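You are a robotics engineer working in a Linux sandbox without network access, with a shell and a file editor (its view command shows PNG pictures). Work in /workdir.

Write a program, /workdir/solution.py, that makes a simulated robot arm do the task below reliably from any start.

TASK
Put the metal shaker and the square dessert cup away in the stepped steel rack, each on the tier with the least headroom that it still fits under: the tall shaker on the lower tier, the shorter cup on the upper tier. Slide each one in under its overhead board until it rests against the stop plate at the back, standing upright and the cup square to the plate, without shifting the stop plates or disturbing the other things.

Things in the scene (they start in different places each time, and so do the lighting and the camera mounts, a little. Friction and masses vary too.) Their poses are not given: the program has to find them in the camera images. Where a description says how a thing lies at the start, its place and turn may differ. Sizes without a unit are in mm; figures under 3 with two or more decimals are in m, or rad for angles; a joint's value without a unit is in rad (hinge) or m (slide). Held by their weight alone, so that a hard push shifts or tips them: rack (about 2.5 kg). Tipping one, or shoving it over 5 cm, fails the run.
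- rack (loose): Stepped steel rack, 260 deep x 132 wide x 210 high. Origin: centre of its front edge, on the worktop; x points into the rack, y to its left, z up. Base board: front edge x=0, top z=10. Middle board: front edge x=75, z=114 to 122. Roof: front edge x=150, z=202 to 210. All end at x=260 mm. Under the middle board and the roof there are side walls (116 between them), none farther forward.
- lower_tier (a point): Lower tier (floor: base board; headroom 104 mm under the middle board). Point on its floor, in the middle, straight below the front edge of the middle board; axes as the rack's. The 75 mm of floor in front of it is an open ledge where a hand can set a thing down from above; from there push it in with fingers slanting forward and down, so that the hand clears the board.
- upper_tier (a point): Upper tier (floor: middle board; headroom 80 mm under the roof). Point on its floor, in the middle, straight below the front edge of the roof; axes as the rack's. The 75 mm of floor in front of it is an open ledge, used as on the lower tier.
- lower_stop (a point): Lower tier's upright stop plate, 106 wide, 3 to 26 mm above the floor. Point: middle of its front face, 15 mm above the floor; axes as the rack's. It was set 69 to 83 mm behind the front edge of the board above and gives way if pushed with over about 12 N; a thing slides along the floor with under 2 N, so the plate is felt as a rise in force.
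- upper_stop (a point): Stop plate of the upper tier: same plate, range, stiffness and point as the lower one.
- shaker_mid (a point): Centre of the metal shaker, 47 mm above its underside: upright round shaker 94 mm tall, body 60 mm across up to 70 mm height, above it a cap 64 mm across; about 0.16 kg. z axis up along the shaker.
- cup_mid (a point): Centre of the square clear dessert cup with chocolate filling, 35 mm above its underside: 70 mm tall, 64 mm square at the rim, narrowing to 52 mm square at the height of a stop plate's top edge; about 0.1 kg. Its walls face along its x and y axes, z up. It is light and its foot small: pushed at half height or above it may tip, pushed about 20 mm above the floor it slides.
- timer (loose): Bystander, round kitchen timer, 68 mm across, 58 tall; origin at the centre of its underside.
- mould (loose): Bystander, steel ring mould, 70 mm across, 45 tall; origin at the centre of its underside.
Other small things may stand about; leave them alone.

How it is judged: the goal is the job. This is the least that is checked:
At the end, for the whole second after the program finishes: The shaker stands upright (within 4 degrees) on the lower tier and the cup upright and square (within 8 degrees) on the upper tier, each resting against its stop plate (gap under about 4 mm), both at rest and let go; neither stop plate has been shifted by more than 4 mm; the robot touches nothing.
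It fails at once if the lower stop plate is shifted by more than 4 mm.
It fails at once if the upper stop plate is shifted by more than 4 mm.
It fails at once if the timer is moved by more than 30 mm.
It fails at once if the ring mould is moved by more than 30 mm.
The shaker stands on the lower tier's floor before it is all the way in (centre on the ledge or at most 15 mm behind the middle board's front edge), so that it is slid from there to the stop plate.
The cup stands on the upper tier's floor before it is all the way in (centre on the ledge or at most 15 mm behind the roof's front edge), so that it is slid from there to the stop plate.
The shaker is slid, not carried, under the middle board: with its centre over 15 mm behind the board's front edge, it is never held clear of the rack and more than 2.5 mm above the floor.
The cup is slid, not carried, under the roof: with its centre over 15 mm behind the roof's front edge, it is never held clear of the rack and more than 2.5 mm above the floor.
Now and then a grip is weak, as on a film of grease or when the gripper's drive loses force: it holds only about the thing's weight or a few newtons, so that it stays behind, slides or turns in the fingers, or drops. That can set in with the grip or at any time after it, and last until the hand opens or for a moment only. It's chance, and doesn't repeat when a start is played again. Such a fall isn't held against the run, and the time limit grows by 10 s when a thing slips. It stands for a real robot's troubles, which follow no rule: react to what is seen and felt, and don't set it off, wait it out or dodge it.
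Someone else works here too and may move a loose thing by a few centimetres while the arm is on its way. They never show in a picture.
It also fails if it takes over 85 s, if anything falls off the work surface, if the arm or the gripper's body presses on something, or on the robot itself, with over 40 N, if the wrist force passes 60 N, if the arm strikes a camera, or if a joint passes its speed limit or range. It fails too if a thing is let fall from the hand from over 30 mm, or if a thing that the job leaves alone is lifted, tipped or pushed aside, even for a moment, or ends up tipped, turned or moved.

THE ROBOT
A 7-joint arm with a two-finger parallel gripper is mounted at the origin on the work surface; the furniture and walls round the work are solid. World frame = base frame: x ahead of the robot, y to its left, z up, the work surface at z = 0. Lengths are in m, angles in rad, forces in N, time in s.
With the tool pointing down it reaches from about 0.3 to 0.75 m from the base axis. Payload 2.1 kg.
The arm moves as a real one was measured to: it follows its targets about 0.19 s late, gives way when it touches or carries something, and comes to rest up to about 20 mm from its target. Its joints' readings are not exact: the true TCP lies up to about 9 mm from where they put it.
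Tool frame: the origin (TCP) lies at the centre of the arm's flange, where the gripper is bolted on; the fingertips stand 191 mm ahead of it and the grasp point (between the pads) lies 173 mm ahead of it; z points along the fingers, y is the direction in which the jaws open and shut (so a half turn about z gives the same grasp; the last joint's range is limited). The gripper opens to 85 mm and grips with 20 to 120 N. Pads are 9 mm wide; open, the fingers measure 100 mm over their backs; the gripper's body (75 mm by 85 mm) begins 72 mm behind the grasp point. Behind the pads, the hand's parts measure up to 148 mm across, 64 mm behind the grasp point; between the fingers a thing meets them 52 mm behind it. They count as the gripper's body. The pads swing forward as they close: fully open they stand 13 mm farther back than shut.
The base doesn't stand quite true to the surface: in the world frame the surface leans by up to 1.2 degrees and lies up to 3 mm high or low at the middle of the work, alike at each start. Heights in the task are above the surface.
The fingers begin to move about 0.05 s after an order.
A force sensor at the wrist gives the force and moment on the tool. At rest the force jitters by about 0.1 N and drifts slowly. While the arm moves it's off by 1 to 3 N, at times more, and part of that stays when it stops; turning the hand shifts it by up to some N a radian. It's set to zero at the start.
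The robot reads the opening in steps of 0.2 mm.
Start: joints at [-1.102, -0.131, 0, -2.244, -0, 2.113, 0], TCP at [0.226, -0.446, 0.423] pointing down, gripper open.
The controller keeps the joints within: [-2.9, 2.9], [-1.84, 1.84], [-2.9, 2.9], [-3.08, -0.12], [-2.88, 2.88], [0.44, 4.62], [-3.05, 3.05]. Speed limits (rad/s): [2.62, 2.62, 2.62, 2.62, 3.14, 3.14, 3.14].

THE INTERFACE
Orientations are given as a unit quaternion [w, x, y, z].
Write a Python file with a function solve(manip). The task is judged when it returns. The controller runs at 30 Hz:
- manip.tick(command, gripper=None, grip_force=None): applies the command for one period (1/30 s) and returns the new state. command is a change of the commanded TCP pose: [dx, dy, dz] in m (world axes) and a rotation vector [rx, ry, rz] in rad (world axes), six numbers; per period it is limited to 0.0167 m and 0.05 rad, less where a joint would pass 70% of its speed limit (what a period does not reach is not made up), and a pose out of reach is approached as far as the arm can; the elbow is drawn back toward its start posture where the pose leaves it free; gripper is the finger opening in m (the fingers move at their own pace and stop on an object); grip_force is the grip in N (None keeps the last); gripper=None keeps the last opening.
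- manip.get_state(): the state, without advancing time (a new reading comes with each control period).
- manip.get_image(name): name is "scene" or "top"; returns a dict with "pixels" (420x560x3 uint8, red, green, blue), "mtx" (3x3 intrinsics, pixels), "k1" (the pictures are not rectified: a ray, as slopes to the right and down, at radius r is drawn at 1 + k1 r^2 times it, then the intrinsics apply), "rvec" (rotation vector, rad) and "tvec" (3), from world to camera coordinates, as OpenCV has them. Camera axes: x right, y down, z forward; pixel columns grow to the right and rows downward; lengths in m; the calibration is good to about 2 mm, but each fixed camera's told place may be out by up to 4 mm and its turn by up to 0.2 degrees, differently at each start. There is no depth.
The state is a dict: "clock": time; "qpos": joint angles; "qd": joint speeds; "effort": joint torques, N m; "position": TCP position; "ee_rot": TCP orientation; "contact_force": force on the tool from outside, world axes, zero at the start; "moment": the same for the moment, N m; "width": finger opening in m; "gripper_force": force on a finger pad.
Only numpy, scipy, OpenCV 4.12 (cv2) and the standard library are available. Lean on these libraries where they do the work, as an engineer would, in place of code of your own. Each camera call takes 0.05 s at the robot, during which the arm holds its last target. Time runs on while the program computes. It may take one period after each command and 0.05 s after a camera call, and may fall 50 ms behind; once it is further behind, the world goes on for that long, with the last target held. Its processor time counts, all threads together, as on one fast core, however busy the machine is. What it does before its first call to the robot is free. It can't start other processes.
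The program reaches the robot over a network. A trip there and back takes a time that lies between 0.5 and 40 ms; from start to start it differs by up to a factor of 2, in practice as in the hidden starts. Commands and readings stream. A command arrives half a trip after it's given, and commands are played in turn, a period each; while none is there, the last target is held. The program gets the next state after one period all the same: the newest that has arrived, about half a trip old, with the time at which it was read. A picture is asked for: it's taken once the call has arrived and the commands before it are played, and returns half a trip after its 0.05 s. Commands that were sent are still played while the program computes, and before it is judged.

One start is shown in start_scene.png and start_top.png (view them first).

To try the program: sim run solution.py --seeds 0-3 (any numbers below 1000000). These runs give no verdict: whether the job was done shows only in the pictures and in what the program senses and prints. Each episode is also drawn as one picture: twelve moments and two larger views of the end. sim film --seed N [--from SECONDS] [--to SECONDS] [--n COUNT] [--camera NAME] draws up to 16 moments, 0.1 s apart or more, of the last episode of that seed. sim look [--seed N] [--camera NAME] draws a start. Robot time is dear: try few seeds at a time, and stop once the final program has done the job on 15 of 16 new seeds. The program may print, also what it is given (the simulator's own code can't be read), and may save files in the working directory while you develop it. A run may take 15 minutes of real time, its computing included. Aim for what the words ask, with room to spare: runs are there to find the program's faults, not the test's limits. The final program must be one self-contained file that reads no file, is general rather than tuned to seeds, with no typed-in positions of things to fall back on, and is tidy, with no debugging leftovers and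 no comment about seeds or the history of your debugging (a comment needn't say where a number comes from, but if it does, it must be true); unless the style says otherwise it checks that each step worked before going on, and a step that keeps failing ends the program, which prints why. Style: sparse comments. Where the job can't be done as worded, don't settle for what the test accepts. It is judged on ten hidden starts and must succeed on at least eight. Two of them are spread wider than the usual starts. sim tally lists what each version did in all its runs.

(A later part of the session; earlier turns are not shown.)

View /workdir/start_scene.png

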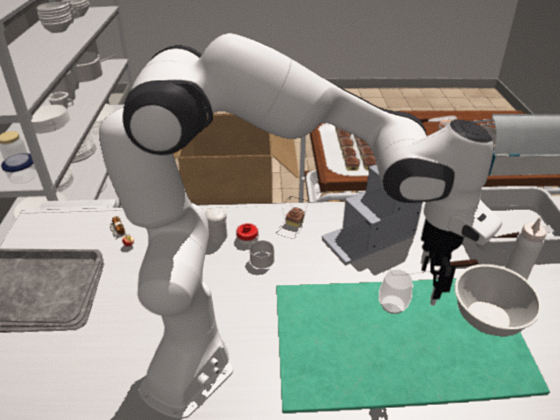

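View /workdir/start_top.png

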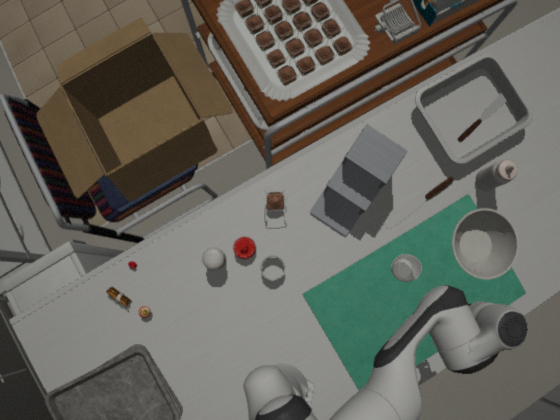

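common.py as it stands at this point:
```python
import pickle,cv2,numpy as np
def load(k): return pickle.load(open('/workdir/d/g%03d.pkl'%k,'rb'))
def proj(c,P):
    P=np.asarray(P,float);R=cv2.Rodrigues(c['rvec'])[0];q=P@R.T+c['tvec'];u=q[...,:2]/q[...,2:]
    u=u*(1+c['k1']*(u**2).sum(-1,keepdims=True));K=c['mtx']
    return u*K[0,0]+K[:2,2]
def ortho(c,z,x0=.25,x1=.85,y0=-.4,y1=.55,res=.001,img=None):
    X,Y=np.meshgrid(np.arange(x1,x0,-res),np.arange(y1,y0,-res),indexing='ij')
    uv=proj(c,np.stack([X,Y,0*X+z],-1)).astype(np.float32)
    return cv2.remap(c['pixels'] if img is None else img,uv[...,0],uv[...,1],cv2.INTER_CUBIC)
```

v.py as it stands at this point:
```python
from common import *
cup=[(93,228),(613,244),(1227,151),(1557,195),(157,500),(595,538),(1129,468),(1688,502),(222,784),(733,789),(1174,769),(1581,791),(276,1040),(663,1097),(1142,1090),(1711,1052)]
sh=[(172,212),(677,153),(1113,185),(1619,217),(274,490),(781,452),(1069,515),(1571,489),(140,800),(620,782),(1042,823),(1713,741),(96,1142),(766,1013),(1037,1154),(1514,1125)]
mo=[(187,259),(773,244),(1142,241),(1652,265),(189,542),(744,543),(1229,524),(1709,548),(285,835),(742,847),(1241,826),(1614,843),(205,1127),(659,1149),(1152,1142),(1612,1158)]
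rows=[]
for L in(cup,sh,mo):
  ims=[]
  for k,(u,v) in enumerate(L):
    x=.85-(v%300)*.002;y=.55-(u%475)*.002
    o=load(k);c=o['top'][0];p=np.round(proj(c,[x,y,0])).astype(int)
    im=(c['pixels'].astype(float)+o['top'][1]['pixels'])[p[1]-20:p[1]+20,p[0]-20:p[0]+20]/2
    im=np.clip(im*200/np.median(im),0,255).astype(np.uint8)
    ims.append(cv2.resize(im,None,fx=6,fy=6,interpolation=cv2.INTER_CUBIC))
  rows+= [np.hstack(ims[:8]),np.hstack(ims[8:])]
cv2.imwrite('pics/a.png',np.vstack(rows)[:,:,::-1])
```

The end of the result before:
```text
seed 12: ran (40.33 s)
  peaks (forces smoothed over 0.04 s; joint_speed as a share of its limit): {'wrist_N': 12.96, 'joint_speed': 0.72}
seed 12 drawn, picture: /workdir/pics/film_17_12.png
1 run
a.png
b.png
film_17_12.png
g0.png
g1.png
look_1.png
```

```bash
cd /workdir; python3 -c "import matplotlib" ; cat > v.py <<'E'
from common import *
from scipy.spatial.transform import Rotation as Rot
np.set_printoptions(precision=1,suppress=True,linewidth=200)
log,ims=pickle.load(open('e1.pkl','rb'))
for i,s in enumerate(log):
    R=Rot.from_quat(s['ee_rot'],scalar_first=True);C=Rot.from_quat(s['cq'],scalar_first=True)
    t=s['position']+R.apply([0,0,.191]);c=s['cp']+C.apply([0,0,.191])
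    if i%6==0 or (s['tag']=='touch' and i%2==0): print(i,'%.2f'%s['clock'],s['tag'][:2],c*1e3,(t-c)*1e3,np.degrees((R*C.inv()).as_rotvec()),s['contact_force'],s['moment']*100,'%.1f'%(s['width']*1e3))
out=[]
for o in ims[1:]:
    s=o['state'];R=Rot.from_quat(s['ee_rot'],scalar_first=True);col=[]
    for n in('top','scene'):
        c=o[n][0];p=np.round(proj(c,s['position']+R.apply([0,0,.08]))).astype(int)
        im=cv2.resize(c['pixels'][p[1]-70:p[1]+70,p[0]-70:p[0]+70],None,fx=3,fy=3,interpolation=cv2.INTER_CUBIC)
        for P in([0,0,.191],[0,0,0],[0,0,-.19]):
            q=(proj(c,s['position']+R.apply(P))-p+70.5)*3
            cv2.circle(im,tuple(q.astype(int)),2,(255,0,0),-1)
        col.append(im)
    out.append(np.vstack(col))
out.append(out[0]*0)
cv2.imwrite('pics/a.png',np.vstack([np.hstack(out[:4]),np.hstack(out[4:8])])[:,:,::-1])
E
python3 v.py
```

View /workdir/pics/a.png

View /workdir/pics/film_17_12.png

```text
0 0.18 mo [ 225.6 -445.4  229.8] [-0.1 -0.1  0. ] [-0.  0.  0.] [0.  0.  0.1] [ 0.3 -0.3 -0.7] 85.5
6 0.38 mo [ 230.4 -436.9  230.8] [-4.8 -8.5 -1. ] [-0.   0.  -0.7] [-0.   0.  -0.1] [-0.3 -0.1 -0.2] 85.0
12 0.58 mo [ 250.2 -401.6  234.9] [-21.4 -40.6  -6.3] [ 0.2  0.1 -3.1] [-1.5 -0.6 -0.1] [-7.4  4.7 -0.7] 85.0
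18 0.78 mo [ 285.9 -338.2  242.3] [-36.5 -79.7 -15. ] [ 0.4  0.3 -5.2] [-1.9 -1.2 -1.1] [-12.7   6.4  -0.2] 85.0
24 0.98 mo [ 330.4 -259.2  251.5] [-38.  -99.8 -17.1] [ 0.6 -0.1 -6.1] [-1.7 -1.1 -0.7] [-9.6  3.6 -1.1] 85.0
30 1.18 mo [ 373.  -183.5  260.3] [-31.8 -91.6 -13.3] [ 0.5 -0.2 -5.7] [ 0.2  0.5 -1.6] [ 1.8 -2.  -1. ] 85.0
36 1.38 mo [ 403.9 -128.6  266.7] [-22.3 -64.3  -8.6] [-0.1 -0.4 -3.9] [ 1. -1. -0.] [11.2 -2.6 -1.1] 85.0
42 1.58 mo [ 418.1 -103.3  269.6] [-11.9 -30.8  -8.1] [-0.7 -0.6 -1.3] [ 0.4 -0.2 -0.2] [18.  -3.1 -1.2] 85.0
48 1.78 mo [ 420. -100.  270.] [-3.3 -7.2 -6. ] [-1.  -0.8  0.7] [0.4 0.2 0.3] [15.3 -0.4 -2. ] 85.0
54 1.98 mo [ 420. -100.  270.] [-0.8 -1.7 -4.3] [-0.9 -1.1  1.1] [ 0.4 -0.5 -0.1] [ 7.9  4.6 -2.6] 85.0
60 2.18 mo [ 420. -100.  270.] [-0.7 -1.4 -4.2] [-0.3 -1.2  1. ] [ 0.4 -0.7  0.1] [ 3.8  4.5 -1.6] 85.0
66 2.38 mo [ 420. -100.  270.] [-0.4  0.2 -4.4] [ 0.2 -1.3  0.9] [ 0.3 -0.9 -0. ] [ 5.5  3.6 -1.6] 85.0
72 2.75 mo [420.3 -98.5 269.3] [-0.7 -0.3 -3.8] [ 0.4 -1.3  0.9] [ 0.1 -0.7 -0. ] [ 3.1  4.4 -2.4] 85.0
78 2.95 mo [423.9 -80.6 261.6] [ -4.  -16.6   3.6] [ 0.4 -1.2  0.9] [-0.2 -1.1 -0.4] [-1.7  7.2 -2.1] 85.0
84 3.15 mo [432.6 -37.  242.7] [-10.2 -45.3  18.9] [ 0.7 -0.8  0.8] [-1.  -1.7  0.3] [-6.4  4.8 -2.6] 85.0
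90 3.35 mo [445.3  26.7 215.1] [-15.7 -71.3  33.4] [ 0.6 -0.   0.8] [ 0.5 -1.7  0.8] [-6.6  1.9 -2. ] 85.0
96 3.55 mo [459.2  96.  185.1] [-17.3 -78.9  37.3] [-0.2  0.1  1.1] [-1.  -0.   0.3] [ 0.4  0.8 -1.5] 85.0
102 3.75 mo [470.9 154.3 159.8] [-20.5 -66.1  30.3] [-0.  -0.1  1. ] [-0.6 -0.5  0. ] [ 9.9  1.  -1.9] 85.0
108 3.95 mo [477.9 189.4 144.6] [-20.9 -44.   18.5] [-0.3 -0.   1. ] [0.2 1.2 0.1] [13.5  0.9 -2.6] 85.0
114 4.15 mo [480.  199.8 140.1] [-15.  -17.5   6. ] [-0.2  0.2  1. ] [-0.2  0.6 -1.3] [12.4 -2.3 -3. ] 85.0
120 4.35 mo [480. 200. 140.] [-10.6  -2.4  -1.7] [0.2 0.7 1. ] [ 0.2  0.4 -0.9] [10.3 -2.7 -1.7] 85.0
126 4.55 mo [480. 200. 140.] [-7.8 -2.6 -2.1] [0.3 0.7 0.7] [-0.  -0.5  0.1] [ 3.8 -3.7 -2.1] 85.0
132 4.75 mo [480. 200. 140.] [-6.9 -3.1 -1.7] [0.3 0.6 0.7] [ 0.  -0.5 -0.1] [ 3.7 -3.5 -0.1] 85.0
138 5.12 mo [480. 200. 140.] [-7.  -3.  -1.9] [0.2 0.6 0.7] [-0.2 -0.7  0.1] [ 4.5 -1.6 -1.9] 85.0
144 5.32 mo [480.  200.  130.5] [-6.9 -3.1  7.5] [0.2 0.6 0.7] [-0.1 -0.4 -0.1] [ 4.8 -1.9 -0.6] 64.2
150 5.52 mo [480.  200.   98.6] [-5.5 -2.4 35.6] [0.3 0.5 0.8] [ 0.  -0.4  1.2] [ 4.8 -0.9 -1.7] 34.1
156 5.72 mo [480.  200.   58.8] [-2.6 -2.  50.8] [0.2 0.3 0.8] [ 0.1 -0.9  0.3] [ 4.3 -1.1 -2. ] 4.1
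162 5.92 mo [480.  200.   33.9] [-3.4 -2.7 33.6] [0.2 0.5 0.7] [ 0.2 -0.5  0.3] [ 4.9 -1.4 -2.2] 0.0
168 6.12 mo [480. 200.  30.] [-5.  -2.6  5. ] [0.3 1.  0.7] [-0.2 -1.4  0.2] [ 4.8 -3.2 -2.2] 0.0
174 6.32 mo [480. 200.  30.] [-5.7 -2.6 -3.7] [0.2 1.1 0.7] [-0.1 -0.9  0.1] [ 3.1 -0.5 -1.8] 0.0
180 6.52 mo [480. 200.  30.] [-5.  -2.5 -3.9] [0.1 0.9 0.8] [ 0.2 -0.7  0.3] [ 5.7 -1.9 -2.6] 0.0
186 6.72 mo [480. 200.  30.] [-4.8 -3.1 -4.2] [-0.1  0.8  0.9] [ 0.1 -0.7  0.6] [ 5.6 -2.8 -2.5] 0.0
190 7.01 to [480.  200.   28.8] [-4.4 -3.9 -3.4] [-0.4  0.7  0.9] [ 0.3 -0.4  0.3] [ 6.7 -1.8 -2.4] 0.0
192 7.08 to [480.  200.   27.6] [-4.4 -3.9 -2.2] [-0.4  0.7  1. ] [ 0.4 -0.4  0.3] [ 7.1 -0.8 -1.7] 0.0
194 7.14 to [480.  200.   26.4] [-4.2 -3.9 -1. ] [-0.4  0.7  1. ] [ 0.  -0.5  0.4] [ 7.   0.1 -2. ] 0.0
196 7.21 to [480.  200.   25.2] [-4.  -4.1  0.2] [-0.4  0.6  1. ] [-0.  -0.5  0.5] [ 6.6 -1.5 -1.2] 0.0
198 7.28 to [480. 200.  24.] [-3.8 -4.4  1.3] [-0.5  0.6  1. ] [ 0.1 -0.5  0.3] [ 6.9 -1.8 -1.8] 0.0
200 7.34 to [480.  200.   22.8] [-3.6 -4.5  2.5] [-0.5  0.5  1. ] [ 0.2 -0.8  0.4] [ 7.6 -2.4 -1.5] 0.0
202 7.41 to [480.  200.   21.6] [-3.3 -4.6  3.6] [-0.6  0.5  1. ] [ 0.2 -0.7  0.7] [ 6.5 -1.4 -1.6] 0.0
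204 7.47 to [480.  200.   20.4] [-3.1 -4.7  4.7] [-0.6  0.4  1. ] [ 0.  -0.5  0.7] [ 7.4 -2.1 -1.6] 0.0
206 7.54 to [480.  200.   19.2] [-2.9 -4.8  5.5] [-0.6  0.4  1. ] [ 0.2 -0.6  0.5] [ 8.8 -1.7 -2. ] 0.0
208 7.61 to [480. 200.  18.] [-2.8 -4.9  5.9] [-0.7  0.4  1. ] [ 0.1 -0.7  0.8] [ 7.7 -1.7 -2.2] 0.0
210 7.67 to [480.  200.   16.8] [-2.8 -5.   6. ] [-0.7  0.4  1. ] [ 0.2 -0.8  0.3] [ 7.8 -1.2 -2.2] 0.0
212 7.74 to [480.  200.   15.6] [-2.8 -5.   5.9] [-0.7  0.3  1. ] [-0.1 -0.9  0.5] [ 8.2 -0.9 -1.4] 0.0
214 7.81 to [480.  200.   14.4] [-2.8 -5.1  5.8] [-0.7  0.3  1. ] [ 0.1 -0.1  0.2] [ 7.9 -1.4 -1.3] 0.0
216 7.88 to [480.  200.   13.2] [-2.9 -5.2  5.6] [-0.7  0.4  1. ] [ 0.6 -0.7 -0. ] [ 8.5 -1.3 -2.7] 0.0
218 7.94 to [480. 200.  12.] [-3.  -5.2  5.4] [-0.7  0.4  1. ] [ 0.2 -0.7  0.5] [ 8.4 -1.1 -2.4] 0.0
220 8.01 to [480.  200.   10.8] [-3.1 -5.1  5.4] [-0.7  0.4  1. ] [ 0.3 -0.7  0.3] [ 8.6 -1.3 -1.2] 0.0
222 8.07 to [480.  200.    9.6] [-3.2 -5.1  5.3] [-0.7  0.4  0.9] [-0.2 -0.5  0.3] [ 8.2 -1.7 -1.9] 0.0
224 8.14 to [480.  200.    8.4] [-3.2 -5.1  5.3] [-0.7  0.4  0.9] [-0.  -1.   0.1] [ 8.3 -1.1 -2. ] 0.0
226 8.21 to [480.  200.    7.2] [-3.3 -5.1  5.3] [-0.7  0.4  0.9] [ 0.2 -0.2  0.1] [ 7.1  0.4 -1.9] 0.0
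228 8.28 to [480. 200.   6.] [-3.3 -5.1  5.4] [-0.7  0.4  0.8] [ 0.5 -0.8  0.2] [ 8.3 -0.3 -1.9] 0.0
230 8.34 to [480.  200.    4.8] [-3.4 -5.1  5.4] [-0.7  0.4  0.8] [ 0.  -0.7  0.1] [ 7.9 -2.1 -2. ] 0.0
232 8.41 to [480.  200.    3.6] [-3.4 -5.1  5.5] [-0.7  0.4  0.8] [ 0.2 -0.7  0.6] [ 8.4 -0.4 -2.1] 0.0
234 8.47 to [480.  200.    2.4] [-3.5 -5.   5.5] [-0.7  0.3  0.8] [-0.1 -0.3  0.2] [ 6.6 -0.9 -1.9] 0.0
236 8.54 to [480.  200.    1.2] [-3.4 -4.9  5.9] [-0.7  0.3  0.7] [-2.8 -2.9  7.3] [-65.7  84.3  -1.1] -0.0
238 8.61 to [480.  200.    1.2] [-3.4 -4.9  6. ] [-0.7  0.3  0.7] [-3.1 -2.   7.5] [-39.8 100.5  -1.4] -0.0
240 8.68 to [480.  200.    1.2] [-3.5 -4.9  5.9] [-0.8  0.3  0.7] [-3.5 -1.8  8.4] [-34.7 106.4  -0.7] -0.0
242 8.74 to [480.  200.    1.2] [-3.5 -4.9  5.9] [-0.8  0.3  0.7] [-3.2 -1.7  9.6] [-35.2 103.5  -0.5] -0.0
244 8.81 to [480.  200.    1.2] [-3.5 -4.9  5.9] [-0.8  0.3  0.6] [-3.3 -1.8 10. ] [-35.5 104.   -1.2] -0.0
246 8.88 to [480.  200.    1.2] [-3.5 -4.9  5.8] [-0.8  0.3  0.6] [-3.4 -1.9  9.8] [-36.6 102.9  -0.7] -0.0
252 9.07 st [480.  200.    9.3] [-3.5 -4.9 -2.3] [-0.8  0.3  0.5] [-3.1 -1.7  9.2] [-36.6  99.2  -0.2] -0.0
258 9.28 st [480.  200.   31.9] [ -3.1  -4.7 -24.3] [-0.7  0.3  0.2] [-0.  -0.6 -0.2] [ 4.8  2.  -2.3] -0.0
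264 9.47 st [480. 200.  40.] [  1.7  -1.7 -22.7] [-0.3 -0.5 -0.1] [ 0.3 -0.1 -0.2] [ 7.1 -0.9 -1.8] 0.0
270 9.68 st [480. 200.  40.] [ 4.3 -0.6 -8.5] [-0.2 -1.  -0.2] [ 0.3 -0.7  0.6] [ 6.2  2.2 -1.4] 0.0
276 9.88 st [480. 200.  40.] [ 4.6 -0.4 -5.8] [-0.2 -1.  -0.3] [-0.1 -0.7  0.1] [ 6.7  3.1 -2.3] 0.0
282 10.07 st [480. 200.  40.] [ 4.5 -0.6 -5.9] [-0.3 -1.  -0.4] [ 0.  -0.5  0.2] [ 6.2  2.6 -2.1] 0.0
288 10.28 st [482. 200.  40.] [ 2.5 -0.7 -6. ] [-0.3 -1.  -0.4] [ 0.1 -0.6 -0.2] [ 4.9  4.  -1.6] 0.0
294 10.47 st [482. 200.  40.] [ 2.7 -1.  -5.9] [-0.3 -1.  -0.5] [ 0.1 -0.6 -0.2] [ 6.4  2.1 -1.7] 0.0
300 10.68 st [482. 200.  40.] [ 2.8 -1.4 -6. ] [-0.3 -1.  -0.6] [ 0.1 -0.5  0. ] [ 5.8  3.1 -2.1] 0.0
306 10.88 st [484. 200.  40.] [ 0.8 -1.4 -6. ] [-0.3 -1.  -0.6] [ 0.  -0.7 -0. ] [ 6.5  2.1 -0.9] 0.0
312 11.07 st [484. 200.  40.] [ 0.9 -1.8 -6. ] [-0.3 -1.  -0.7] [ 0.2 -0.2 -0. ] [ 5.7  3.  -1.3] 0.0
318 11.28 st [484. 200.  40.] [ 1.  -2.1 -6. ] [-0.4 -1.  -0.7] [-0.2 -0.6 -0.2] [ 6.   2.2 -1.9] 0.0
324 11.47 st [486. 200.  40.] [-1.  -2.1 -6.1] [-0.4 -1.  -0.7] [-0.2 -0.7  0.1] [ 7.2  2.3 -2.5] 0.0
330 11.68 st [486. 200.  40.] [-0.2 -2.2 -5.6] [-0.3 -1.1 -0.7] [ 0.1 -0.4 -0. ] [ 6.6  1.5 -1.6] 0.0
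336 11.88 st [486. 200.  40.] [ 0.5 -2.5 -5.2] [-0.3 -1.1 -0.8] [ 0.1 -0.3  0.1] [ 6.   0.9 -1.1] 0.0
342 12.07 st [484. 200.  40.] [ 2.5 -2.4 -5.2] [-0.3 -1.1 -0.7] [ 0.  -0.4  0.2] [ 6.7  2.7 -1. ] 0.0
348 12.28 st [484. 200.  40.] [ 2.2 -2.  -5.2] [-0.3 -1.1 -0.7] [-0.  -0.5  0.2] [ 6.4  1.9 -1.3] 0.0
354 12.47 st [484. 200.  40.] [ 2.1 -1.5 -5.2] [-0.3 -1.1 -0.7] [-0.  -0.5  0. ] [ 6.8  3.2 -2.1] 0.0
360 12.68 st [482. 200.  40.] [ 4.  -1.7 -5.3] [-0.4 -1.1 -0.7] [-0.  -0.3 -0.2] [ 5.6  2.8 -2.2] 0.0
366 12.88 st [482. 200.  40.] [ 3.8 -1.3 -5.3] [-0.4 -1.1 -0.7] [ 0.  -0.3  0.2] [ 6.1  3.3 -0.5] 0.0
372 13.07 st [482. 200.  40.] [ 3.6 -0.9 -5.3] [-0.4 -1.1 -0.7] [ 0.  -0.4  0. ] [ 5.   3.1 -1.1] 0.0
378 13.28 st [478. 200.  40.] [ 7.7 -1.  -5.3] [-0.4 -1.1 -0.7] [-0.  -0.4  0.1] [ 5.6  2.  -0.4] 0.0
384 13.47 st [478. 200.  40.] [ 7.2 -0.3 -5.4] [-0.4 -1.  -0.7] [-0.1 -0.6  0. ] [ 6.2  1.2 -0.1] 0.0
390 13.68 st [478. 200.  40.] [ 6.8  0.5 -5.4] [-0.4 -1.  -0.6] [-0.1 -0.6 -0.1] [ 7.3  2.4 -2.1] 0.0
396 13.88 st [478. 203.  40.] [ 6.9 -2.7 -5.4] [-0.4 -1.  -0.6] [ 0.2 -0.5  0.3] [ 6.9  1.4 -1.8] 0.0
402 14.07 st [478. 203.  40.] [ 6.3 -1.4 -5.4] [-0.4 -1.  -0.5] [ 0.7 -0.7  0.3] [ 7.1  1.6 -2. ] 0.0
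408 14.28 st [478. 203.  40.] [ 5.7  0.1 -5.4] [-0.3 -1.  -0.4] [ 0.  -0.7  0.2] [ 7.   2.5 -1.7] 0.0
414 14.47 st [478. 206.  40.] [ 5.8 -3.2 -5.4] [-0.3 -1.  -0.4] [-0.  -0.6  0.1] [ 7.5  1.7 -3. ] 0.0
420 14.68 st [478. 206.  40.] [ 5.3 -1.9 -5.4] [-0.3 -1.  -0.3] [ 0.1 -0.3 -0. ] [ 7.4  2.6 -2.8] 0.0
426 14.88 st [478. 206.  40.] [ 4.7 -0.5 -5.4] [-0.3 -1.  -0.2] [ 0.1 -0.6  0.2] [ 8.6  2.5 -2.1] 0.0
432 15.07 mo [478.  206.7  41.6] [ 4.7 -1.4 -7. ] [-0.3 -1.  -0.2] [ 0.1 -0.8  0.1] [ 7.2  2.5 -2.7] 0.0
438 15.28 mo [478.6 218.1  67.5] [  3.9 -12.6 -32.7] [-0.3 -1.  -0.2] [ 0.2 -0.9 -0.4] [ 6.1  0.6 -2.2] 0.0
444 15.47 mo [479.4 237.9 112.5] [  2.3 -25.1 -62.7] [-0.5 -0.6  0.4] [-0.2 -0.7 -1.6] [ 3.   3.7 -2.2] 0.0
450 15.68 mo [480.  249.3 138.4] [  5.8 -17.6 -44.1] [-0.4 -0.7  1.1] [ 0.1 -1.7  1.1] [ 7.2  0.2 -1.9] 0.0
456 15.88 mo [480.  250.1 139.9] [ 6.3 -4.  -7.8] [-0.1 -1.1  1.3] [-0.4 -0.5  0.9] [11.5  3.1 -2.2] 1.4
462 16.07 mo [480.  252.9 138.8] [ 5.3 -5.4 -1.1] [1.5 1.2 1.3] [ 0.1 -0.6 -0.1] [ 3.7  2.4 -1.6] 31.0
468 16.27 mo [480.  260.5 135.8] [  4.5 -11.8   1.5] [4.4 6.9 0.9] [ 0.6 -1.6  1. ] [ 4.7  6.4 -2.3] 60.9
474 16.48 mo [480.  271.9 131.2] [  7.5 -18.1   2.6] [ 5.8 10.9  0.6] [ 1.5 -0.9 -0.2] [17.6 13.2 -0.8] 85.0
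480 16.68 mo [480.  284.1 126.3] [  4.6 -18.3   4.7] [ 5.9 11.8  0.5] [ 0.9 -1.5  0.4] [35.7 39.5 -2.2] 85.0
486 16.88 mo [480.  293.9 122.4] [ -2.4 -11.8   3.9] [ 5.9 10.   1.1] [-0.4 -0.3  1.4] [53.5 61.5  2.5] 85.0
492 17.07 mo [480.  299.  120.4] [-10.2 -10.3  -2. ] [3.5 6.9 0.9] [-0.7 -1.2  0.1] [60.4 82.4 -2.6] 85.0
498 17.27 mo [480. 300. 120.] [-11.6  -4.7  -5.9] [1.1 3.3 0.8] [ 0.2 -0.8 -0.6] [68.6 88.7 -0. ] 85.0
504 17.48 mo [480. 300. 120.] [-9.5 -1.7 -7.1] [0.3 2.1 0.6] [ 0.  -0.7  0. ] [69.9 88.1  1.6] 85.0
510 17.68 mo [480. 300. 120.] [-6.3 -3.  -5.2] [0.3 1.8 0.4] [ 0.2 -1.1  0.1] [66.8 85.   0.5] 85.0
516 17.88 mo [480. 300. 120.] [-5.4 -3.5 -4.4] [0.1 1.6 0.3] [ 0.1 -1.  -0.2] [65.9 86.8  1. ] 85.0
522 18.24 mo [480.  299.3 120.1] [-5.1 -2.7 -3.5] [-0.   1.4  0.4] [ 0.4 -0.6 -0.2] [66.3 86.7  1.9] 83.7
528 18.44 mo [481.  284.4 122. ] [-5.4 11.6 -4.9] [-0.1  1.3  0.4] [ 0.3 -0.6 -0. ] [68.1 89.2  2. ] 54.1
534 18.64 mo [483.6 242.4 127.2] [-3.  44.5 -9.7] [-0.6  1.  -0.1] [ 0.4 -0.  -0.1] [74.6 88.6  6. ] 25.5
540 18.84 mo [487.7 177.1 135.4] [  1.8  74.8 -16.1] [-2.   0.3 -0.3] [1.2 1.6 0.4] [79.1 90.8  5.7] 25.1
546 19.04 mo [492.3 102.9 144.6] [  8.1  85.7 -17.2] [-2.5  0.  -0.4] [0.6 0.  0.2] [75.1 89.9  4.4] 25.1
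552 19.24 mo [496.4  37.6 152.8] [ 12.2  71.2 -14.1] [-2.1 -0.1 -0.9] [ 0.6 -0.6 -0.2] [69.4 87.1  0.6] 25.1
558 19.44 mo [499.   -4.4 158. ] [  9.1  42.9 -11. ] [-1.1 -0.3 -1.5] [ 1.1 -2.   0.6] [64.5 87.3 -4.6] 25.1
564 19.64 mo [500.  -19.3 159.9] [ 4.3 14.3 -7.2] [-0.3 -0.2 -1.7] [ 0.6 -2.7  0.5] [62.7 88.5 -8. ] 25.1
570 19.84 mo [500. -20. 160.] [ 2.  -0.4 -4.6] [ 0.1 -0.2 -1.6] [ 0.8 -1.1  0.1] [64.3 87.8 -3.1] 25.1
576 20.04 mo [500. -20. 160.] [ 1.2 -1.2 -4.8] [ 0.2 -0.1 -1.5] [ 0.4 -0.3  0.3] [68.7 87.4  0.5] 25.1
582 20.24 mo [500. -20. 160.] [ 1.3  0.2 -4.4] [ 0.2 -0.1 -1.3] [ 0.9 -0.8  0.2] [68.1 90.8 -1. ] 25.1
588 20.44 mo [500. -20. 160.] [ 1.3  0.2 -4. ] [ 0.1 -0.1 -1.2] [ 0.7 -0.7  0.3] [68.8 89.2 -1. ] 25.1
594 20.80 mo [499.  -21.3 158.4] [ 2.2  1.2 -2. ] [-0.4 -0.8 -1.2] [ 0.6 -0.7 -0.2] [67.  89.6 -0. ] 9.1
600 21.00 mo [493.8 -28.3 149.6] [6.6 8.3 5. ] [-2.4 -4.  -0.9] [ 0.9 -0.   0.3] [68.4 87.9  1.6] 0.0
606 21.20 mo [483.5 -42.  132.5] [10.  17.4 12.8] [-5.4 -7.8 -0.7] [0.1 0.2 0.5] [66.8 83.6  1.4] 0.0
612 21.40 mo [470. -60. 110.] [10.5 23.  21.2] [ -7.3 -10.   -1.2] [0.2 1.1 1.4] [59.1 72.6  0.5] 0.0
618 21.60 mo [456.5 -78.   87.5] [14.3 21.7 30.2] [ -8.3 -11.2  -1.6] [-0.4 -2.1  0.1] [44.9 50.2  0.6] 0.0
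624 21.80 mo [446.2 -91.7  70.4] [12.9 19.  29.6] [ -7.8 -11.2  -1.8] [ 0.3 -1.7  1.4] [27.9 35.4 -1. ] 0.0
630 22.00 mo [441.  -98.7  61.6] [ 6.6 16.1 18.7] [-5.  -9.2 -1.6] [-0.2 -0.4  1. ] [17.  27.1 -1.5] 0.0
636 22.20 mo [ 440. -100.   60.] [3.7 8.9 8.2] [-3.4 -6.3 -1.1] [-0.2 -0.9  0.1] [10.5 14.2 -1. ] 0.0
642 22.40 mo [ 440. -100.   60.] [4.7 7.6 3.9] [-3.3 -5.2 -0.8] [ 0.1 -0.6 -0.1] [12.4 11.6 -0.9] 0.0
648 22.60 mo [ 440. -100.   60.] [5.  8.9 3.3] [-3.4 -5.  -0.6] [ 0.3 -0.8  0.1] [16.  12.9 -1.3] 0.0
654 22.80 mo [ 440. -100.   60.] [4.9 8.5 3.3] [-3.4 -5.  -0.7] [-0.  -0.8  0.1] [14.1 12.  -1.2] 0.0
660 23.17 mo [ 439.3 -100.7   58.8] [5.5 9.  4.5] [-3.4 -5.  -0.7] [-0.2 -0.7  0.1] [14.6 12.3 -1.6] 0.0
666 23.37 mo [ 430.  -110.    42.5] [14.4 17.6 20.3] [-3.4 -5.  -0.7] [ 0.5 -0.   0.8] [17.3  9.3 -0.4] 0.0
672 23.57 mo [ 420.7 -119.3   26.2] [16.5 19.1 27.3] [-3.2 -4.  -0.7] [1.5 0.5 0.4] [13.5  7.7 -1. ] 0.0
678 23.77 mo [ 420. -120.   25.] [ 6.4  8.3 11. ] [-3.3 -3.5 -0.8] [-0.1 -1.3 -0.8] [ 7.8 13.4 -2.4] 0.0
684 23.97 mo [ 420. -120.   25.] [3.5 6.2 4.3] [-3.4 -3.1 -0.7] [-0.  -0.5  0.1] [13.2  9.7 -1.7] 0.0
690 24.17 mo [ 420. -120.   25.] [4.1 7.7 4.2] [-3.3 -3.2 -0.6] [ 0.2 -0.4 -0. ] [13.5  8.3 -2.1] 0.0
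696 24.37 mo [ 420. -120.   25.] [4.1 7.9 4. ] [-3.2 -3.2 -0.6] [ 0.4 -0.6  0. ] [12.8  8.2 -1.8] 0.0
698 24.43 to [ 420.  -120.    23.8] [4.1 7.9 5.1] [-3.2 -3.2 -0.6] [ 0.1 -0.6  0.1] [13.6  8.8 -1.1] 0.0
700 24.50 to [ 420.  -120.    22.6] [4.1 7.9 6.2] [-3.2 -3.2 -0.6] [ 0.3 -0.6  0.1] [12.9  8.8 -2. ] 0.0
702 24.57 to [ 420.  -120.    21.4] [4.2 7.9 7.4] [-3.1 -3.3 -0.6] [ 0.2 -0.7  0.1] [13.5  8.2 -2.2] 0.0
704 24.63 to [ 420.  -120.    20.2] [4.4 8.  8.6] [-3.1 -3.3 -0.7] [ 0.2 -0.6  0.3] [12.1  8.3 -2.3] 0.0
706 24.70 to [ 420. -120.   19.] [4.6 8.1 9.7] [-3.1 -3.4 -0.7] [ 0.2 -0.5  0.6] [13.3  8.2 -2.4] 0.0
708 24.77 to [ 420.  -120.    17.8] [ 4.8  8.1 10.6] [-3.1 -3.4 -0.7] [ 0.1 -0.3  0.6] [12.8  8.1 -1. ] 0.0
710 24.83 to [ 420.  -120.    16.6] [ 4.9  8.  11.1] [-3.1 -3.4 -0.7] [-0.  -0.1  0.5] [13.   7.9 -1.7] 0.0
712 24.90 to [ 420.  -120.    15.4] [ 4.9  8.  11.3] [-3.1 -3.4 -0.6] [-0.  -0.2  0.2] [13.3  8.8 -0.7] 0.0
714 24.97 to [ 420.  -120.    14.2] [ 4.8  8.  11.2] [-3.1 -3.4 -0.6] [ 0.2 -0.1 -0.2] [12.6  9.2 -2.2] 0.0
716 25.03 to [ 420. -120.   13.] [ 4.7  8.  11.1] [-3.2 -3.4 -0.6] [ 0.3 -0.6 -0.1] [14.2  9.3 -2.3] 0.0
718 25.10 to [ 420.  -120.    11.8] [ 4.6  7.9 10.9] [-3.2 -3.4 -0.6] [-0.5 -0.7  0.4] [12.7  7.7 -1.1] 0.0
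720 25.17 to [ 420.  -120.    10.6] [ 4.4  7.9 10.8] [-3.2 -3.4 -0.6] [ 0.2  0.1 -0.2] [13.7  8.3 -1.4] 0.0
722 25.23 to [ 420.  -120.     9.4] [ 4.3  7.9 10.7] [-3.2 -3.4 -0.6] [-0.2 -0.3  0. ] [14.2  7.7 -1.9] 0.0
724 25.30 to [ 420.  -120.     8.2] [ 4.2  7.8 10.7] [-3.2 -3.4 -0.6] [ 0.2 -0.9  0.4] [13.7  6.8 -1.9] 0.0
726 25.37 to [ 420. -120.    7.] [ 4.1  7.8 10.6] [-3.2 -3.4 -0.6] [ 0.4 -0.8 -0. ] [12.9  8.3 -1.1] 0.0
728 25.43 to [ 420.  -120.     5.8] [ 4.   7.8 10.6] [-3.2 -3.4 -0.6] [-0.1 -0.8  0.2] [13.3  7.9 -1.3] 0.0
730 25.50 to [ 420.  -120.     4.6] [ 3.9  7.8 10.6] [-3.2 -3.4 -0.5] [-0.4 -0.7  0.5] [13.3  8.4 -1.4] 0.0
732 25.57 to [ 420.  -120.     3.4] [ 3.9  7.8 10.7] [-3.2 -3.4 -0.5] [ 0.4 -0.6  0.5] [12.4  8.1 -0.3] 0.0
734 25.63 to [ 420.  -120.     2.2] [ 3.8  7.9 10.7] [-3.2 -3.4 -0.5] [ 0.3 -0.6  0.6] [12.8  7.7 -1.1] 0.0
736 25.70 to [ 420. -120.    1.] [ 3.6  7.9 10.6] [-3.2 -3.4 -0.5] [ 0.  -0.2  0.5] [13.5  6.6 -1.2] 0.0
738 25.77 to [ 420.  -120.    -0.2] [ 3.6  7.8 10.7] [-3.2 -3.4 -0.5] [-0.1 -0.8 -0.1] [13.9  7.4 -0.6] 0.0
740 25.83 to [ 420.  -120.    -1.4] [ 3.4  7.9 10.7] [-3.2 -3.4 -0.5] [ 0.2 -0.4  0.2] [12.8  7.9 -1.3] 0.0
742 25.90 to [ 420.  -120.    -2.6] [ 3.3  7.9 10.7] [-3.2 -3.4 -0.5] [-0.3 -0.2 -0.1] [12.9  7.9 -1.5] 0.0
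744 25.97 to [ 420.  -120.    -3.8] [ 3.1  7.9 10.6] [-3.2 -3.4 -0.5] [-0.2 -0.4  0.4] [12.3  7.6 -1.6] 0.0
746 26.03 to [ 420. -120.   -5.] [ 3.1  7.9 10.7] [-3.2 -3.4 -0.5] [-0.2 -0.5  0.2] [12.9  7.6 -1.7] 0.0
748 26.10 to [ 420.  -120.    -6.2] [ 3.   7.9 10.7] [-3.2 -3.4 -0.5] [ 0.5 -0.4 -0.1] [12.6  8.5 -1.5] 0.0
750 26.17 to [ 420.  -120.    -7.4] [ 2.8  8.  10.7] [-3.2 -3.4 -0.5] [ 0.7 -0.8  0.5] [13.5  8.8 -2.4] 0.0
752 26.23 to [ 420.  -120.    -8.6] [ 2.7  8.  10.7] [-3.2 -3.4 -0.5] [ 0.1 -0.4  0.6] [14.7  9.2 -3.3] 0.0
754 26.30 to [ 420.  -120.    -9.8] [ 2.6  8.  10.7] [-3.2 -3.4 -0.5] [-2.4  1.   9.8] [49.8 73.9 -3. ] 0.0
756 26.37 to [ 420.  -120.    -9.8] [ 2.8  8.  10.8] [-3.2 -3.4 -0.5] [-4.5  1.   9.7] [ 59.5 124.   -4.6] -0.0
758 26.43 to [ 420.  -120.    -9.8] [ 2.7  8.1 10.8] [-3.2 -3.4 -0.5] [-4.5  0.7 10.4] [ 49.2 131.6  -5.2] -0.0
760 26.50 to [ 420.  -120.    -9.8] [ 2.7  8.  10.7] [-3.2 -3.4 -0.5] [-4.8  0.7 11.2] [ 41.2 138.5  -5.2] -0.0
762 26.57 to [ 420.  -120.    -9.8] [ 2.7  8.  10.7] [-3.1 -3.4 -0.5] [-5.   0.5 12. ] [ 37.9 139.5  -5.8] -0.0
764 26.63 to [ 420.  -120.    -9.8] [ 2.7  8.  10.7] [-3.1 -3.4 -0.5] [-4.7  0.6 12.4] [ 36.6 138.7  -5.4] -0.0
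768 26.77 mo [ 420.  -120.    -4.5] [2.7 8.1 5.4] [-3.1 -3.5 -0.6] [-4.7  0.5 12.3] [ 35.2 139.6  -5.2] -0.0
774 26.97 mo [ 420.  -120.    42.1] [  3.2   7.9 -40.6] [-3.1 -3.5 -0.6] [ 0.  -0.7 -0.5] [13.2 14.  -1.6] -0.0
780 27.17 mo [ 420.  -120.   108.6] [  7.8   8.4 -86.2] [-2.9 -3.5 -0.3] [-0.5  0.3 -1.3] [13.5 13.1 -1.8] 0.0
786 27.37 mo [ 420.  -120.   139.2] [ 16.5   9.  -51.7] [-2.4 -3.8 -0.2] [ 1.2 -0.8  0.3] [ 9.5  3.6 -0.7] 0.0
792 27.57 mo [ 419.6 -118.   140. ] [16.8  7.7 -0.1] [-2.2 -5.2 -0.3] [-0.8 -0.2  1.4] [ 9.3 14.9 -2.2] 0.0
798 27.77 mo [414.8 -94.8 140. ] [ 19.  -13.9   6.7] [-2.2 -5.2 -0.2] [-0.3 -0.9  0.4] [ 4.2 13.8 -2.1] 0.0
804 27.97 mo [403.2 -38.1 140. ] [ 25.5 -53.6   0. ] [-2.4 -4.3  0.7] [-0.2 -3.1  0.8] [ 0.1 10.5 -2.1] 0.0
810 28.17 mo [386.2  44.7 140. ] [ 36.  -86.4  -3.3] [-2.7 -3.9  1. ] [ 0.6 -2.7 -0.2] [-1.1  7.  -2.1] 0.0
816 28.37 mo [367.7 134.8 140. ] [ 39.6 -89.4  -1.8] [-2.6 -4.   1.3] [ 0.6 -2.6  1.8] [ 8.5  6.4 -0.8] 0.0
822 28.57 mo [352.2 210.6 140. ] [ 31.  -73.3  -0.1] [-2.7 -4.5  1.5] [-0.6 -1.5  0.3] [21.4 10.2 -1.3] 0.0
828 28.77 mo [342.8 256.2 140. ] [ 16.4 -47.7   3.3] [-3.  -5.5  1.6] [1.1 1.  1.9] [21.5 18.1 -2.5] 0.0
834 28.97 mo [340.1 269.7 140. ] [  6.3 -13.7   5.6] [-2.4 -5.5  1.3] [0.  0.3 0.7] [22.1 17.4 -1. ] 0.0
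840 29.17 mo [340.  270.  135.9] [3.6 4.2 7.5] [-2.  -4.8  1. ] [-0.3 -0.3  0.3] [16.7 11.3 -0.9] 0.0
846 29.37 mo [340.  270.  100.1] [ 3.7  4.2 38.8] [-2.3 -4.3  0.9] [ 0.5 -0.6  1.1] [13.7  6.5 -0.3] 0.0
852 29.57 mo [340.  270.   49.1] [ 6.2  2.2 68.7] [-3.1 -4.5  0.8] [-0.7  0.   1.1] [13.6  8.  -1.2] 0.0
858 29.77 mo [340.  270.   25.6] [ 6.6  0.3 43.6] [-3.6 -4.5  0.8] [-0.5 -0.9 -0.3] [16.1 10.3 -2.2] 0.0
864 29.97 mo [340. 270.  25.] [ 1.5 -0.8  6. ] [-3.4 -3.1  0.6] [ 0.7 -1.7 -0.8] [17.2  8.5 -3.3] 0.0
870 30.17 mo [340. 270.  25.] [ 0.3 -0.2 -0.3] [-3.3 -2.7  0.6] [-0.1 -0.3 -0.4] [14.3  5.9 -1.3] 0.0
876 30.37 mo [340. 270.  25.] [2.1 2.3 1. ] [-3.2 -3.   0.8] [-0.1 -0.8  0.3] [15.6  7.5 -1.3] 0.0
882 30.57 to [340.  270.   24.4] [2.4 2.1 1.5] [-3.3 -3.1  0.8] [-0.  -0.8 -0.1] [15.3  6.  -1.6] 0.0
884 30.63 to [340.  270.   23.2] [2.5 1.9 2.7] [-3.4 -3.1  0.8] [-0.1 -0.7 -0.1] [15.3  7.2 -1.4] 0.0
886 30.70 to [340. 270.  22.] [2.6 1.7 3.8] [-3.4 -3.1  0.8] [ 0.1 -0.4  0.1] [15.2  7.1 -0.7] 0.0
888 30.77 to [340.  270.   20.8] [2.7 1.5 4.9] [-3.4 -3.2  0.8] [-0.  -0.6  0.1] [13.8  6.9 -0.8] 0.0
890 30.83 to [340.  270.   19.6] [2.9 1.5 6.1] [-3.5 -3.2  0.9] [-0.1 -0.1 -0.1] [15.3  7.8 -1.6] 0.0
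892 30.90 to [340.  270.   18.4] [3.1 1.5 7.3] [-3.4 -3.2  0.8] [-0.1 -0.5 -0.1] [15.7  6.8 -1.7] 0.0
894 30.97 to [340.  270.   17.2] [3.4 1.6 8.5] [-3.4 -3.3  0.8] [-0.2 -0.6  0.1] [14.5  6.6 -1. ] 0.0
896 31.03 to [340. 270.  16.] [3.7 1.6 9.6] [-3.4 -3.4  0.8] [ 0.  -0.6  0.3] [14.9  7.4 -0.8] 0.0
898 31.10 to [340.  270.   14.8] [ 3.8  1.7 10.4] [-3.4 -3.4  0.8] [-0.  -0.5  0.4] [14.8  8.  -0.6] 0.0
900 31.17 to [340.  270.   13.6] [ 3.7  1.8 10.8] [-3.4 -3.4  0.8] [ 0.2 -0.3  0.3] [14.9  8.3 -1. ] 0.0
902 31.23 to [340.  270.   12.4] [ 3.6  1.9 11. ] [-3.4 -3.4  0.7] [ 0.5 -0.2  0.3] [14.8  8.3 -1.5] 0.0
904 31.30 to [340.  270.   11.2] [ 3.4  2.  10.9] [-3.3 -3.3  0.7] [ 0.4 -0.4  0.4] [15.3  8.7 -1.5] 0.0
906 31.37 to [340. 270.  10.] [ 3.2  1.9 10.9] [-3.3 -3.3  0.7] [-0.5 -1.5  2.1] [ 2.3 17.1 -2.4] -0.0
908 31.43 to [340.  270.    8.8] [ 3.2  1.8 11.1] [-3.3 -3.3  0.7] [-0.4 -1.3  1.8] [ 4.5 14.8 -1.8] -0.0
910 31.50 to [340.  270.    7.6] [ 3.3  1.6 11.4] [-3.3 -3.3  0.7] [-0.5 -1.2  1.6] [ 3.9 15.3 -1.7] -0.0
912 31.57 to [340.  270.    6.4] [ 3.4  1.5 11.6] [-3.3 -3.3  0.6] [-0.7 -1.5  2. ] [ 3.6 14.5 -1.9] -0.0
914 31.63 to [340.  270.    5.2] [ 3.4  1.4 11.8] [-3.3 -3.3  0.6] [-0.2 -1.2  1.7] [ 3.6 13.5 -2.2] -0.0
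916 31.70 to [340. 270.   4.] [ 3.4  1.4 11.9] [-3.3 -3.3  0.6] [-0.4 -1.4  1.6] [ 4.2 14.1 -3. ] -0.0
918 31.77 to [340.  270.    2.8] [ 3.4  1.3 12. ] [-3.3 -3.3  0.6] [-0.  -1.4  1.6] [ 4.3 14.6 -2.8] -0.0
920 31.83 to [340.  270.    1.6] [ 3.3  1.3 12. ] [-3.3 -3.3  0.6] [-0.  -1.5  1.5] [ 4.4 13.5 -2.1] -0.0
922 31.90 to [340.  270.    0.4] [ 3.2  1.2 11.9] [-3.3 -3.3  0.6] [-0.3 -1.3  1.8] [ 5.  13.3 -3.2] -0.0
924 31.97 to [340.  270.   -0.8] [ 3.   1.2 11.9] [-3.3 -3.3  0.6] [-0.3 -1.4  1.5] [ 5.6 13.  -2.4] -0.0
926 32.03 to [340. 270.  -2.] [ 3.   1.1 11.9] [-3.3 -3.3  0.6] [-0.2 -1.3  1.5] [ 5.  12.1 -1.9] -0.0
928 32.10 to [340.  270.   -3.2] [ 2.9  1.  11.8] [-3.3 -3.3  0.6] [-0.3 -0.9  1.6] [ 4.8 13.  -2.4] -0.0
930 32.17 to [340.  270.   -4.4] [ 2.8  1.  11.9] [-3.3 -3.3  0.6] [-1.  -2.1  7.8] [-14.3  28.   -4.4] -0.0
932 32.23 to [340.  270.   -4.4] [ 2.9  1.1 11.8] [-3.3 -3.4  0.6] [-3.1 -3.5 10.6] [-72.4  79.7  -7.5] -0.0
934 32.30 to [340.  270.   -4.4] [ 3.   1.1 11.8] [-3.4 -3.4  0.6] [-3.4 -3.4 11.3] [-71.2  96.3  -9.7] -0.0
936 32.37 to [340.  270.   -4.4] [ 3.   1.1 11.8] [-3.4 -3.4  0.6] [-3.6 -3.5 12. ] [-72.   96.  -11.1] -0.0
938 32.43 to [340.  270.   -4.4] [ 2.9  1.1 11.8] [-3.4 -3.4  0.7] [-3.5 -3.4 12. ] [-71.6  97.1 -10.9] -0.0
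940 32.50 to [340.  270.   -4.4] [ 2.9  1.1 11.8] [-3.4 -3.5  0.7] [-3.5 -3.2 11.9] [-70.3  98.   -9.9] -0.0
942 32.57 mo [340.  270.   -3.7] [ 2.9  1.1 11.1] [-3.5 -3.5  0.7] [-3.4 -3.2 11.8] [-69.9  99.  -10.5] -0.0
948 32.77 mo [340.  270.   25.9] [  3.    1.2 -18.4] [-3.5 -3.6  0.8] [-3.2 -3.   6.8] [-61.2  90.2  -9.4] -0.0
954 32.97 mo [340.  270.   89.9] [  5.9   3.9 -74.1] [-3.1 -3.7 -0.2] [-1.2 -0.6 -1.9] [16.3 11.2 -2.6] 0.0
960 33.17 mo [340.  270.  134.9] [ 13.5   7.6 -68.3] [-3.4 -3.7 -0.9] [ 1.9 -0.2 -2.2] [16.2  5.6 -0.9] 0.0
966 33.37 mo [340.3 269.8 140. ] [ 15.9   9.7 -11.4] [-3.  -4.9 -0.9] [-1.8 -0.3  1.9] [14.1  7.8 -1.1] 0.0
972 33.57 mo [353.2 261.4 140. ] [ 1.2 17.   7.2] [-2.9 -5.5 -0.8] [-0.3 -0.5  0.5] [11.5 15.7 -1.8] 0.0
978 33.77 mo [394.6 234.3 140. ] [-36.   36.4   4.7] [-3.  -5.  -0.6] [-0.6 -0.3  0.4] [22.  18.9 -1.8] 0.0
984 33.97 mo [458.4 192.6 140. ] [-71.6  51.7   4.6] [-2.9 -4.5 -0.7] [-1.5  0.5 -1.3] [20.2 22.9 -1.8] 0.0
990 34.17 mo [525.9 148.5 140. ] [-78.7  53.1   8.8] [-2.8 -4.8 -0.8] [ 0.6 -0.2  0.4] [14.3 13.5 -1.2] 0.0
996 34.37 mo [576.2 115.5 140. ] [-59.6  39.4   9.8] [-2.8 -5.5 -0.9] [ 0.2 -1.2  1.1] [10.1  5.9  0.3] 0.0
1002 34.57 mo [598.1 101.3 140. ] [-27.1  17.9   6.2] [-3.1 -5.6 -1. ] [ 0.5 -1.1  0.7] [ 5.   3.8 -0.7] 0.0
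1008 34.77 mo [600.  100.  139.4] [-1.   3.7  2.5] [-3.6 -5.4 -0.9] [ 1.9 -1.   0.2] [8.4 5.3 0.2] 0.0
1014 34.97 mo [600.  100.  115.9] [ 5.3  3.  23.8] [-3.8 -5.2 -0.8] [ 0.  -0.9  0.8] [14.9  6.7 -2.1] 0.0
1020 35.17 mo [600.  100.   64.9] [ 2.4  4.  61.7] [-4.  -4.4 -0.6] [-0.2 -0.4  1.3] [13.9 13.  -1.6] 0.0
1026 35.37 mo [600.  100.   29.1] [ 3.4  4.2 53.7] [-4.2 -4.  -0.4] [-0.7 -1.9 -0.2] [16.2  7.8 -1.9] 0.0
1032 35.57 mo [600. 100.  25.] [1.5 2.7 9.5] [-4.5 -3.5 -0.2] [ 0.1  0.8 -1.8] [18.2  9.2 -1. ] 0.0
1038 35.77 mo [600. 100.  25.] [ 0.4  2.3 -3.6] [-4.5 -3.3 -0.1] [-0.2 -1.1  0.4] [16.6  9.8 -2. ] 0.0
1044 35.97 mo [600. 100.  25.] [ 2.6  2.9 -2.1] [-4.3 -3.5 -0.1] [ 0.  -0.6 -0.2] [16.   6.7 -1.5] 0.0
1050 36.17 mo [600. 100.  25.] [ 2.8  3.3 -2.1] [-4.2 -3.5 -0.2] [ 0.2 -0.4 -0.1] [16.4  7.5 -2.1] 0.0
1052 36.23 to [600.  100.   24.4] [ 2.7  3.5 -1.5] [-4.2 -3.5 -0.2] [ 0.2 -0.7  0.3] [15.3  7.4 -1.3] 0.0
1054 36.30 to [600.  100.   23.2] [ 2.7  3.6 -0.4] [-4.1 -3.5 -0.2] [ 0.2 -0.6  0.1] [14.4  7.8 -0.6] 0.0
1056 36.37 to [600. 100.  22.] [2.7 3.6 0.8] [-4.1 -3.5 -0.2] [ 0.  -0.5 -0.1] [14.9  8.2 -1.1] 0.0
1058 36.43 to [600.  100.   20.8] [2.6 3.7 1.9] [-4.1 -3.5 -0.2] [ 0.2 -0.5  0.2] [15.8  7.7 -1.2] 0.0
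1060 36.50 to [600.  100.   19.6] [2.6 3.9 3.1] [-4.  -3.5 -0.2] [ 0.1 -0.3 -0. ] [15.3  8.8 -1.1] 0.0
1062 36.57 to [600.  100.   18.4] [2.6 4.  4.3] [-4.  -3.5 -0.2] [ 0.2 -0.8 -0. ] [15.7  8.3 -1.7] 0.0
1064 36.63 to [600.  100.   17.2] [2.6 4.2 5.5] [-4.  -3.5 -0.2] [-0.1 -0.6  0.1] [15.5  8.7 -1.4] 0.0
1066 36.70 to [600. 100.  16.] [2.6 4.3 6.6] [-3.9 -3.5 -0.2] [ 0.3 -0.6  0.3] [15.7  8.1 -2.5] 0.0
1068 36.77 to [600.  100.   14.8] [2.6 4.4 7.7] [-3.9 -3.5 -0.2] [ 0.1 -0.5  0.3] [14.5  8.9 -2.5] 0.0
1070 36.83 to [600.  100.   13.6] [2.7 4.5 8.8] [-3.9 -3.5 -0.2] [ 0.2 -0.5  0.3] [14.8  8.2 -2.6] 0.0
1072 36.90 to [600.  100.   12.4] [2.7 4.5 9.5] [-3.8 -3.5 -0.2] [ 0.2 -0.6  0.4] [14.6  8.8 -1.8] 0.0
1074 36.97 to [600.  100.   11.2] [2.7 4.7 9.8] [-3.8 -3.5 -0.2] [-0.  -0.3  0.2] [14.9  8.2 -1.1] 0.0
1076 37.03 to [600. 100.  10.] [2.7 4.7 9.9] [-3.8 -3.5 -0.2] [ 0.2 -0.1  0.7] [14.7  8.5 -1.2] 0.0
1078 37.10 to [600.  100.    8.8] [2.6 4.7 9.8] [-3.8 -3.5 -0.2] [ 0.1 -0.2  0.6] [15.1  7.6 -1.1] 0.0
1080 37.17 to [600.  100.    7.6] [2.5 4.7 9.5] [-3.8 -3.5 -0.2] [ 0.5 -0.3  0.4] [14.7  7.9 -1.7] 0.0
1082 37.23 to [600.  100.    6.4] [2.3 4.8 9.3] [-3.7 -3.5 -0.2] [ 0.2 -0.4  0.5] [14.8  8.2 -1.3] 0.0
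1084 37.30 to [600.  100.    5.2] [2.3 4.8 9.2] [-3.7 -3.5 -0.2] [ 0.2 -0.6  0.2] [15.4  7.9 -2.2] 0.0
1086 37.37 to [600. 100.   4.] [2.1 4.8 9.1] [-3.7 -3.5 -0.2] [ 0.3 -1.   0.3] [14.8  7.5 -0.9] 0.0
1088 37.43 to [600.  100.    2.8] [2.  4.8 9. ] [-3.7 -3.5 -0.2] [ 0.4 -0.8  0.1] [15.9  7.1 -1.4] 0.0
1090 37.50 to [600.  100.    1.6] [2.  4.8 9.1] [-3.7 -3.5 -0.2] [ 0.3 -0.4  0. ] [14.7  7.6 -1.7] 0.0
1092 37.57 to [600.  100.    0.4] [1.9 4.9 9.1] [-3.7 -3.4 -0.2] [-0.  -0.4  0.1] [15.3  6.7 -1.5] 0.0
1094 37.63 to [600.  100.   -0.8] [1.9 4.9 9.1] [-3.7 -3.4 -0.2] [ 0.  -0.6  0.4] [15.5  8.5 -1.5] 0.0
1096 37.70 to [600. 100.  -2.] [1.8 4.9 9.3] [-3.6 -3.5 -0.2] [-2.7 -0.8  8.9] [-0.2 76.8 -5.7] 0.0
1098 37.77 to [600. 100.  -2.] [1.9 5.  9.3] [-3.6 -3.5 -0.2] [-2.3 -0.9  6.3] [-3.6 64.1 -4.7] -0.0
1100 37.83 to [600. 100.  -2.] [1.9 5.  9.3] [-3.6 -3.5 -0.2] [-2.2 -1.2  5.1] [-5.7 74.9 -6. ] -0.0
1102 37.90 to [600. 100.  -2.] [1.9 5.  9.3] [-3.6 -3.5 -0.2] [-2.1 -1.   5.6] [-4.7 71.9 -5. ] -0.0
1104 37.97 to [600. 100.  -2.] [1.9 5.  9.3] [-3.6 -3.5 -0.2] [-2.2 -0.9  6.9] [-3.9 65.7 -5.3] -0.0
1106 38.03 to [600. 100.  -2.] [1.9 5.  9.3] [-3.6 -3.5 -0.2] [-2.4 -1.2  6.2] [-7.  73.3 -5.5] -0.0
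1110 38.33 mo [600.  100.    1.6] [1.9 5.  5.6] [-3.6 -3.5 -0.2] [-2.1 -1.   7.4] [-8.7 73.  -4.7] -0.0
1116 38.52 mo [600.  100.   33.4] [  2.1   5.1 -25.8] [-3.5 -3.5 -0.2] [-1.5 -1.2  1.2] [-2.5 46.5 -4.6] -0.0
1122 38.73 mo [600.  100.   78.6] [  7.7   7.  -58.3] [-3.3 -4.3 -0.3] [ 0.  -0.8 -1.3] [13.9  9.9  0. ] 0.0
1128 38.92 mo [600.  100.   99.5] [ 12.6   9.3 -36.1] [-2.9 -4.7 -0.6] [-0.8 -0.8  0.3] [12.3  9.  -1.4] 0.0
Traceback (most recent call last):
  File "<string>", line 1, in <module>
    import matplotlib
ModuleNotFoundError: No module named 'matplotlib'
```

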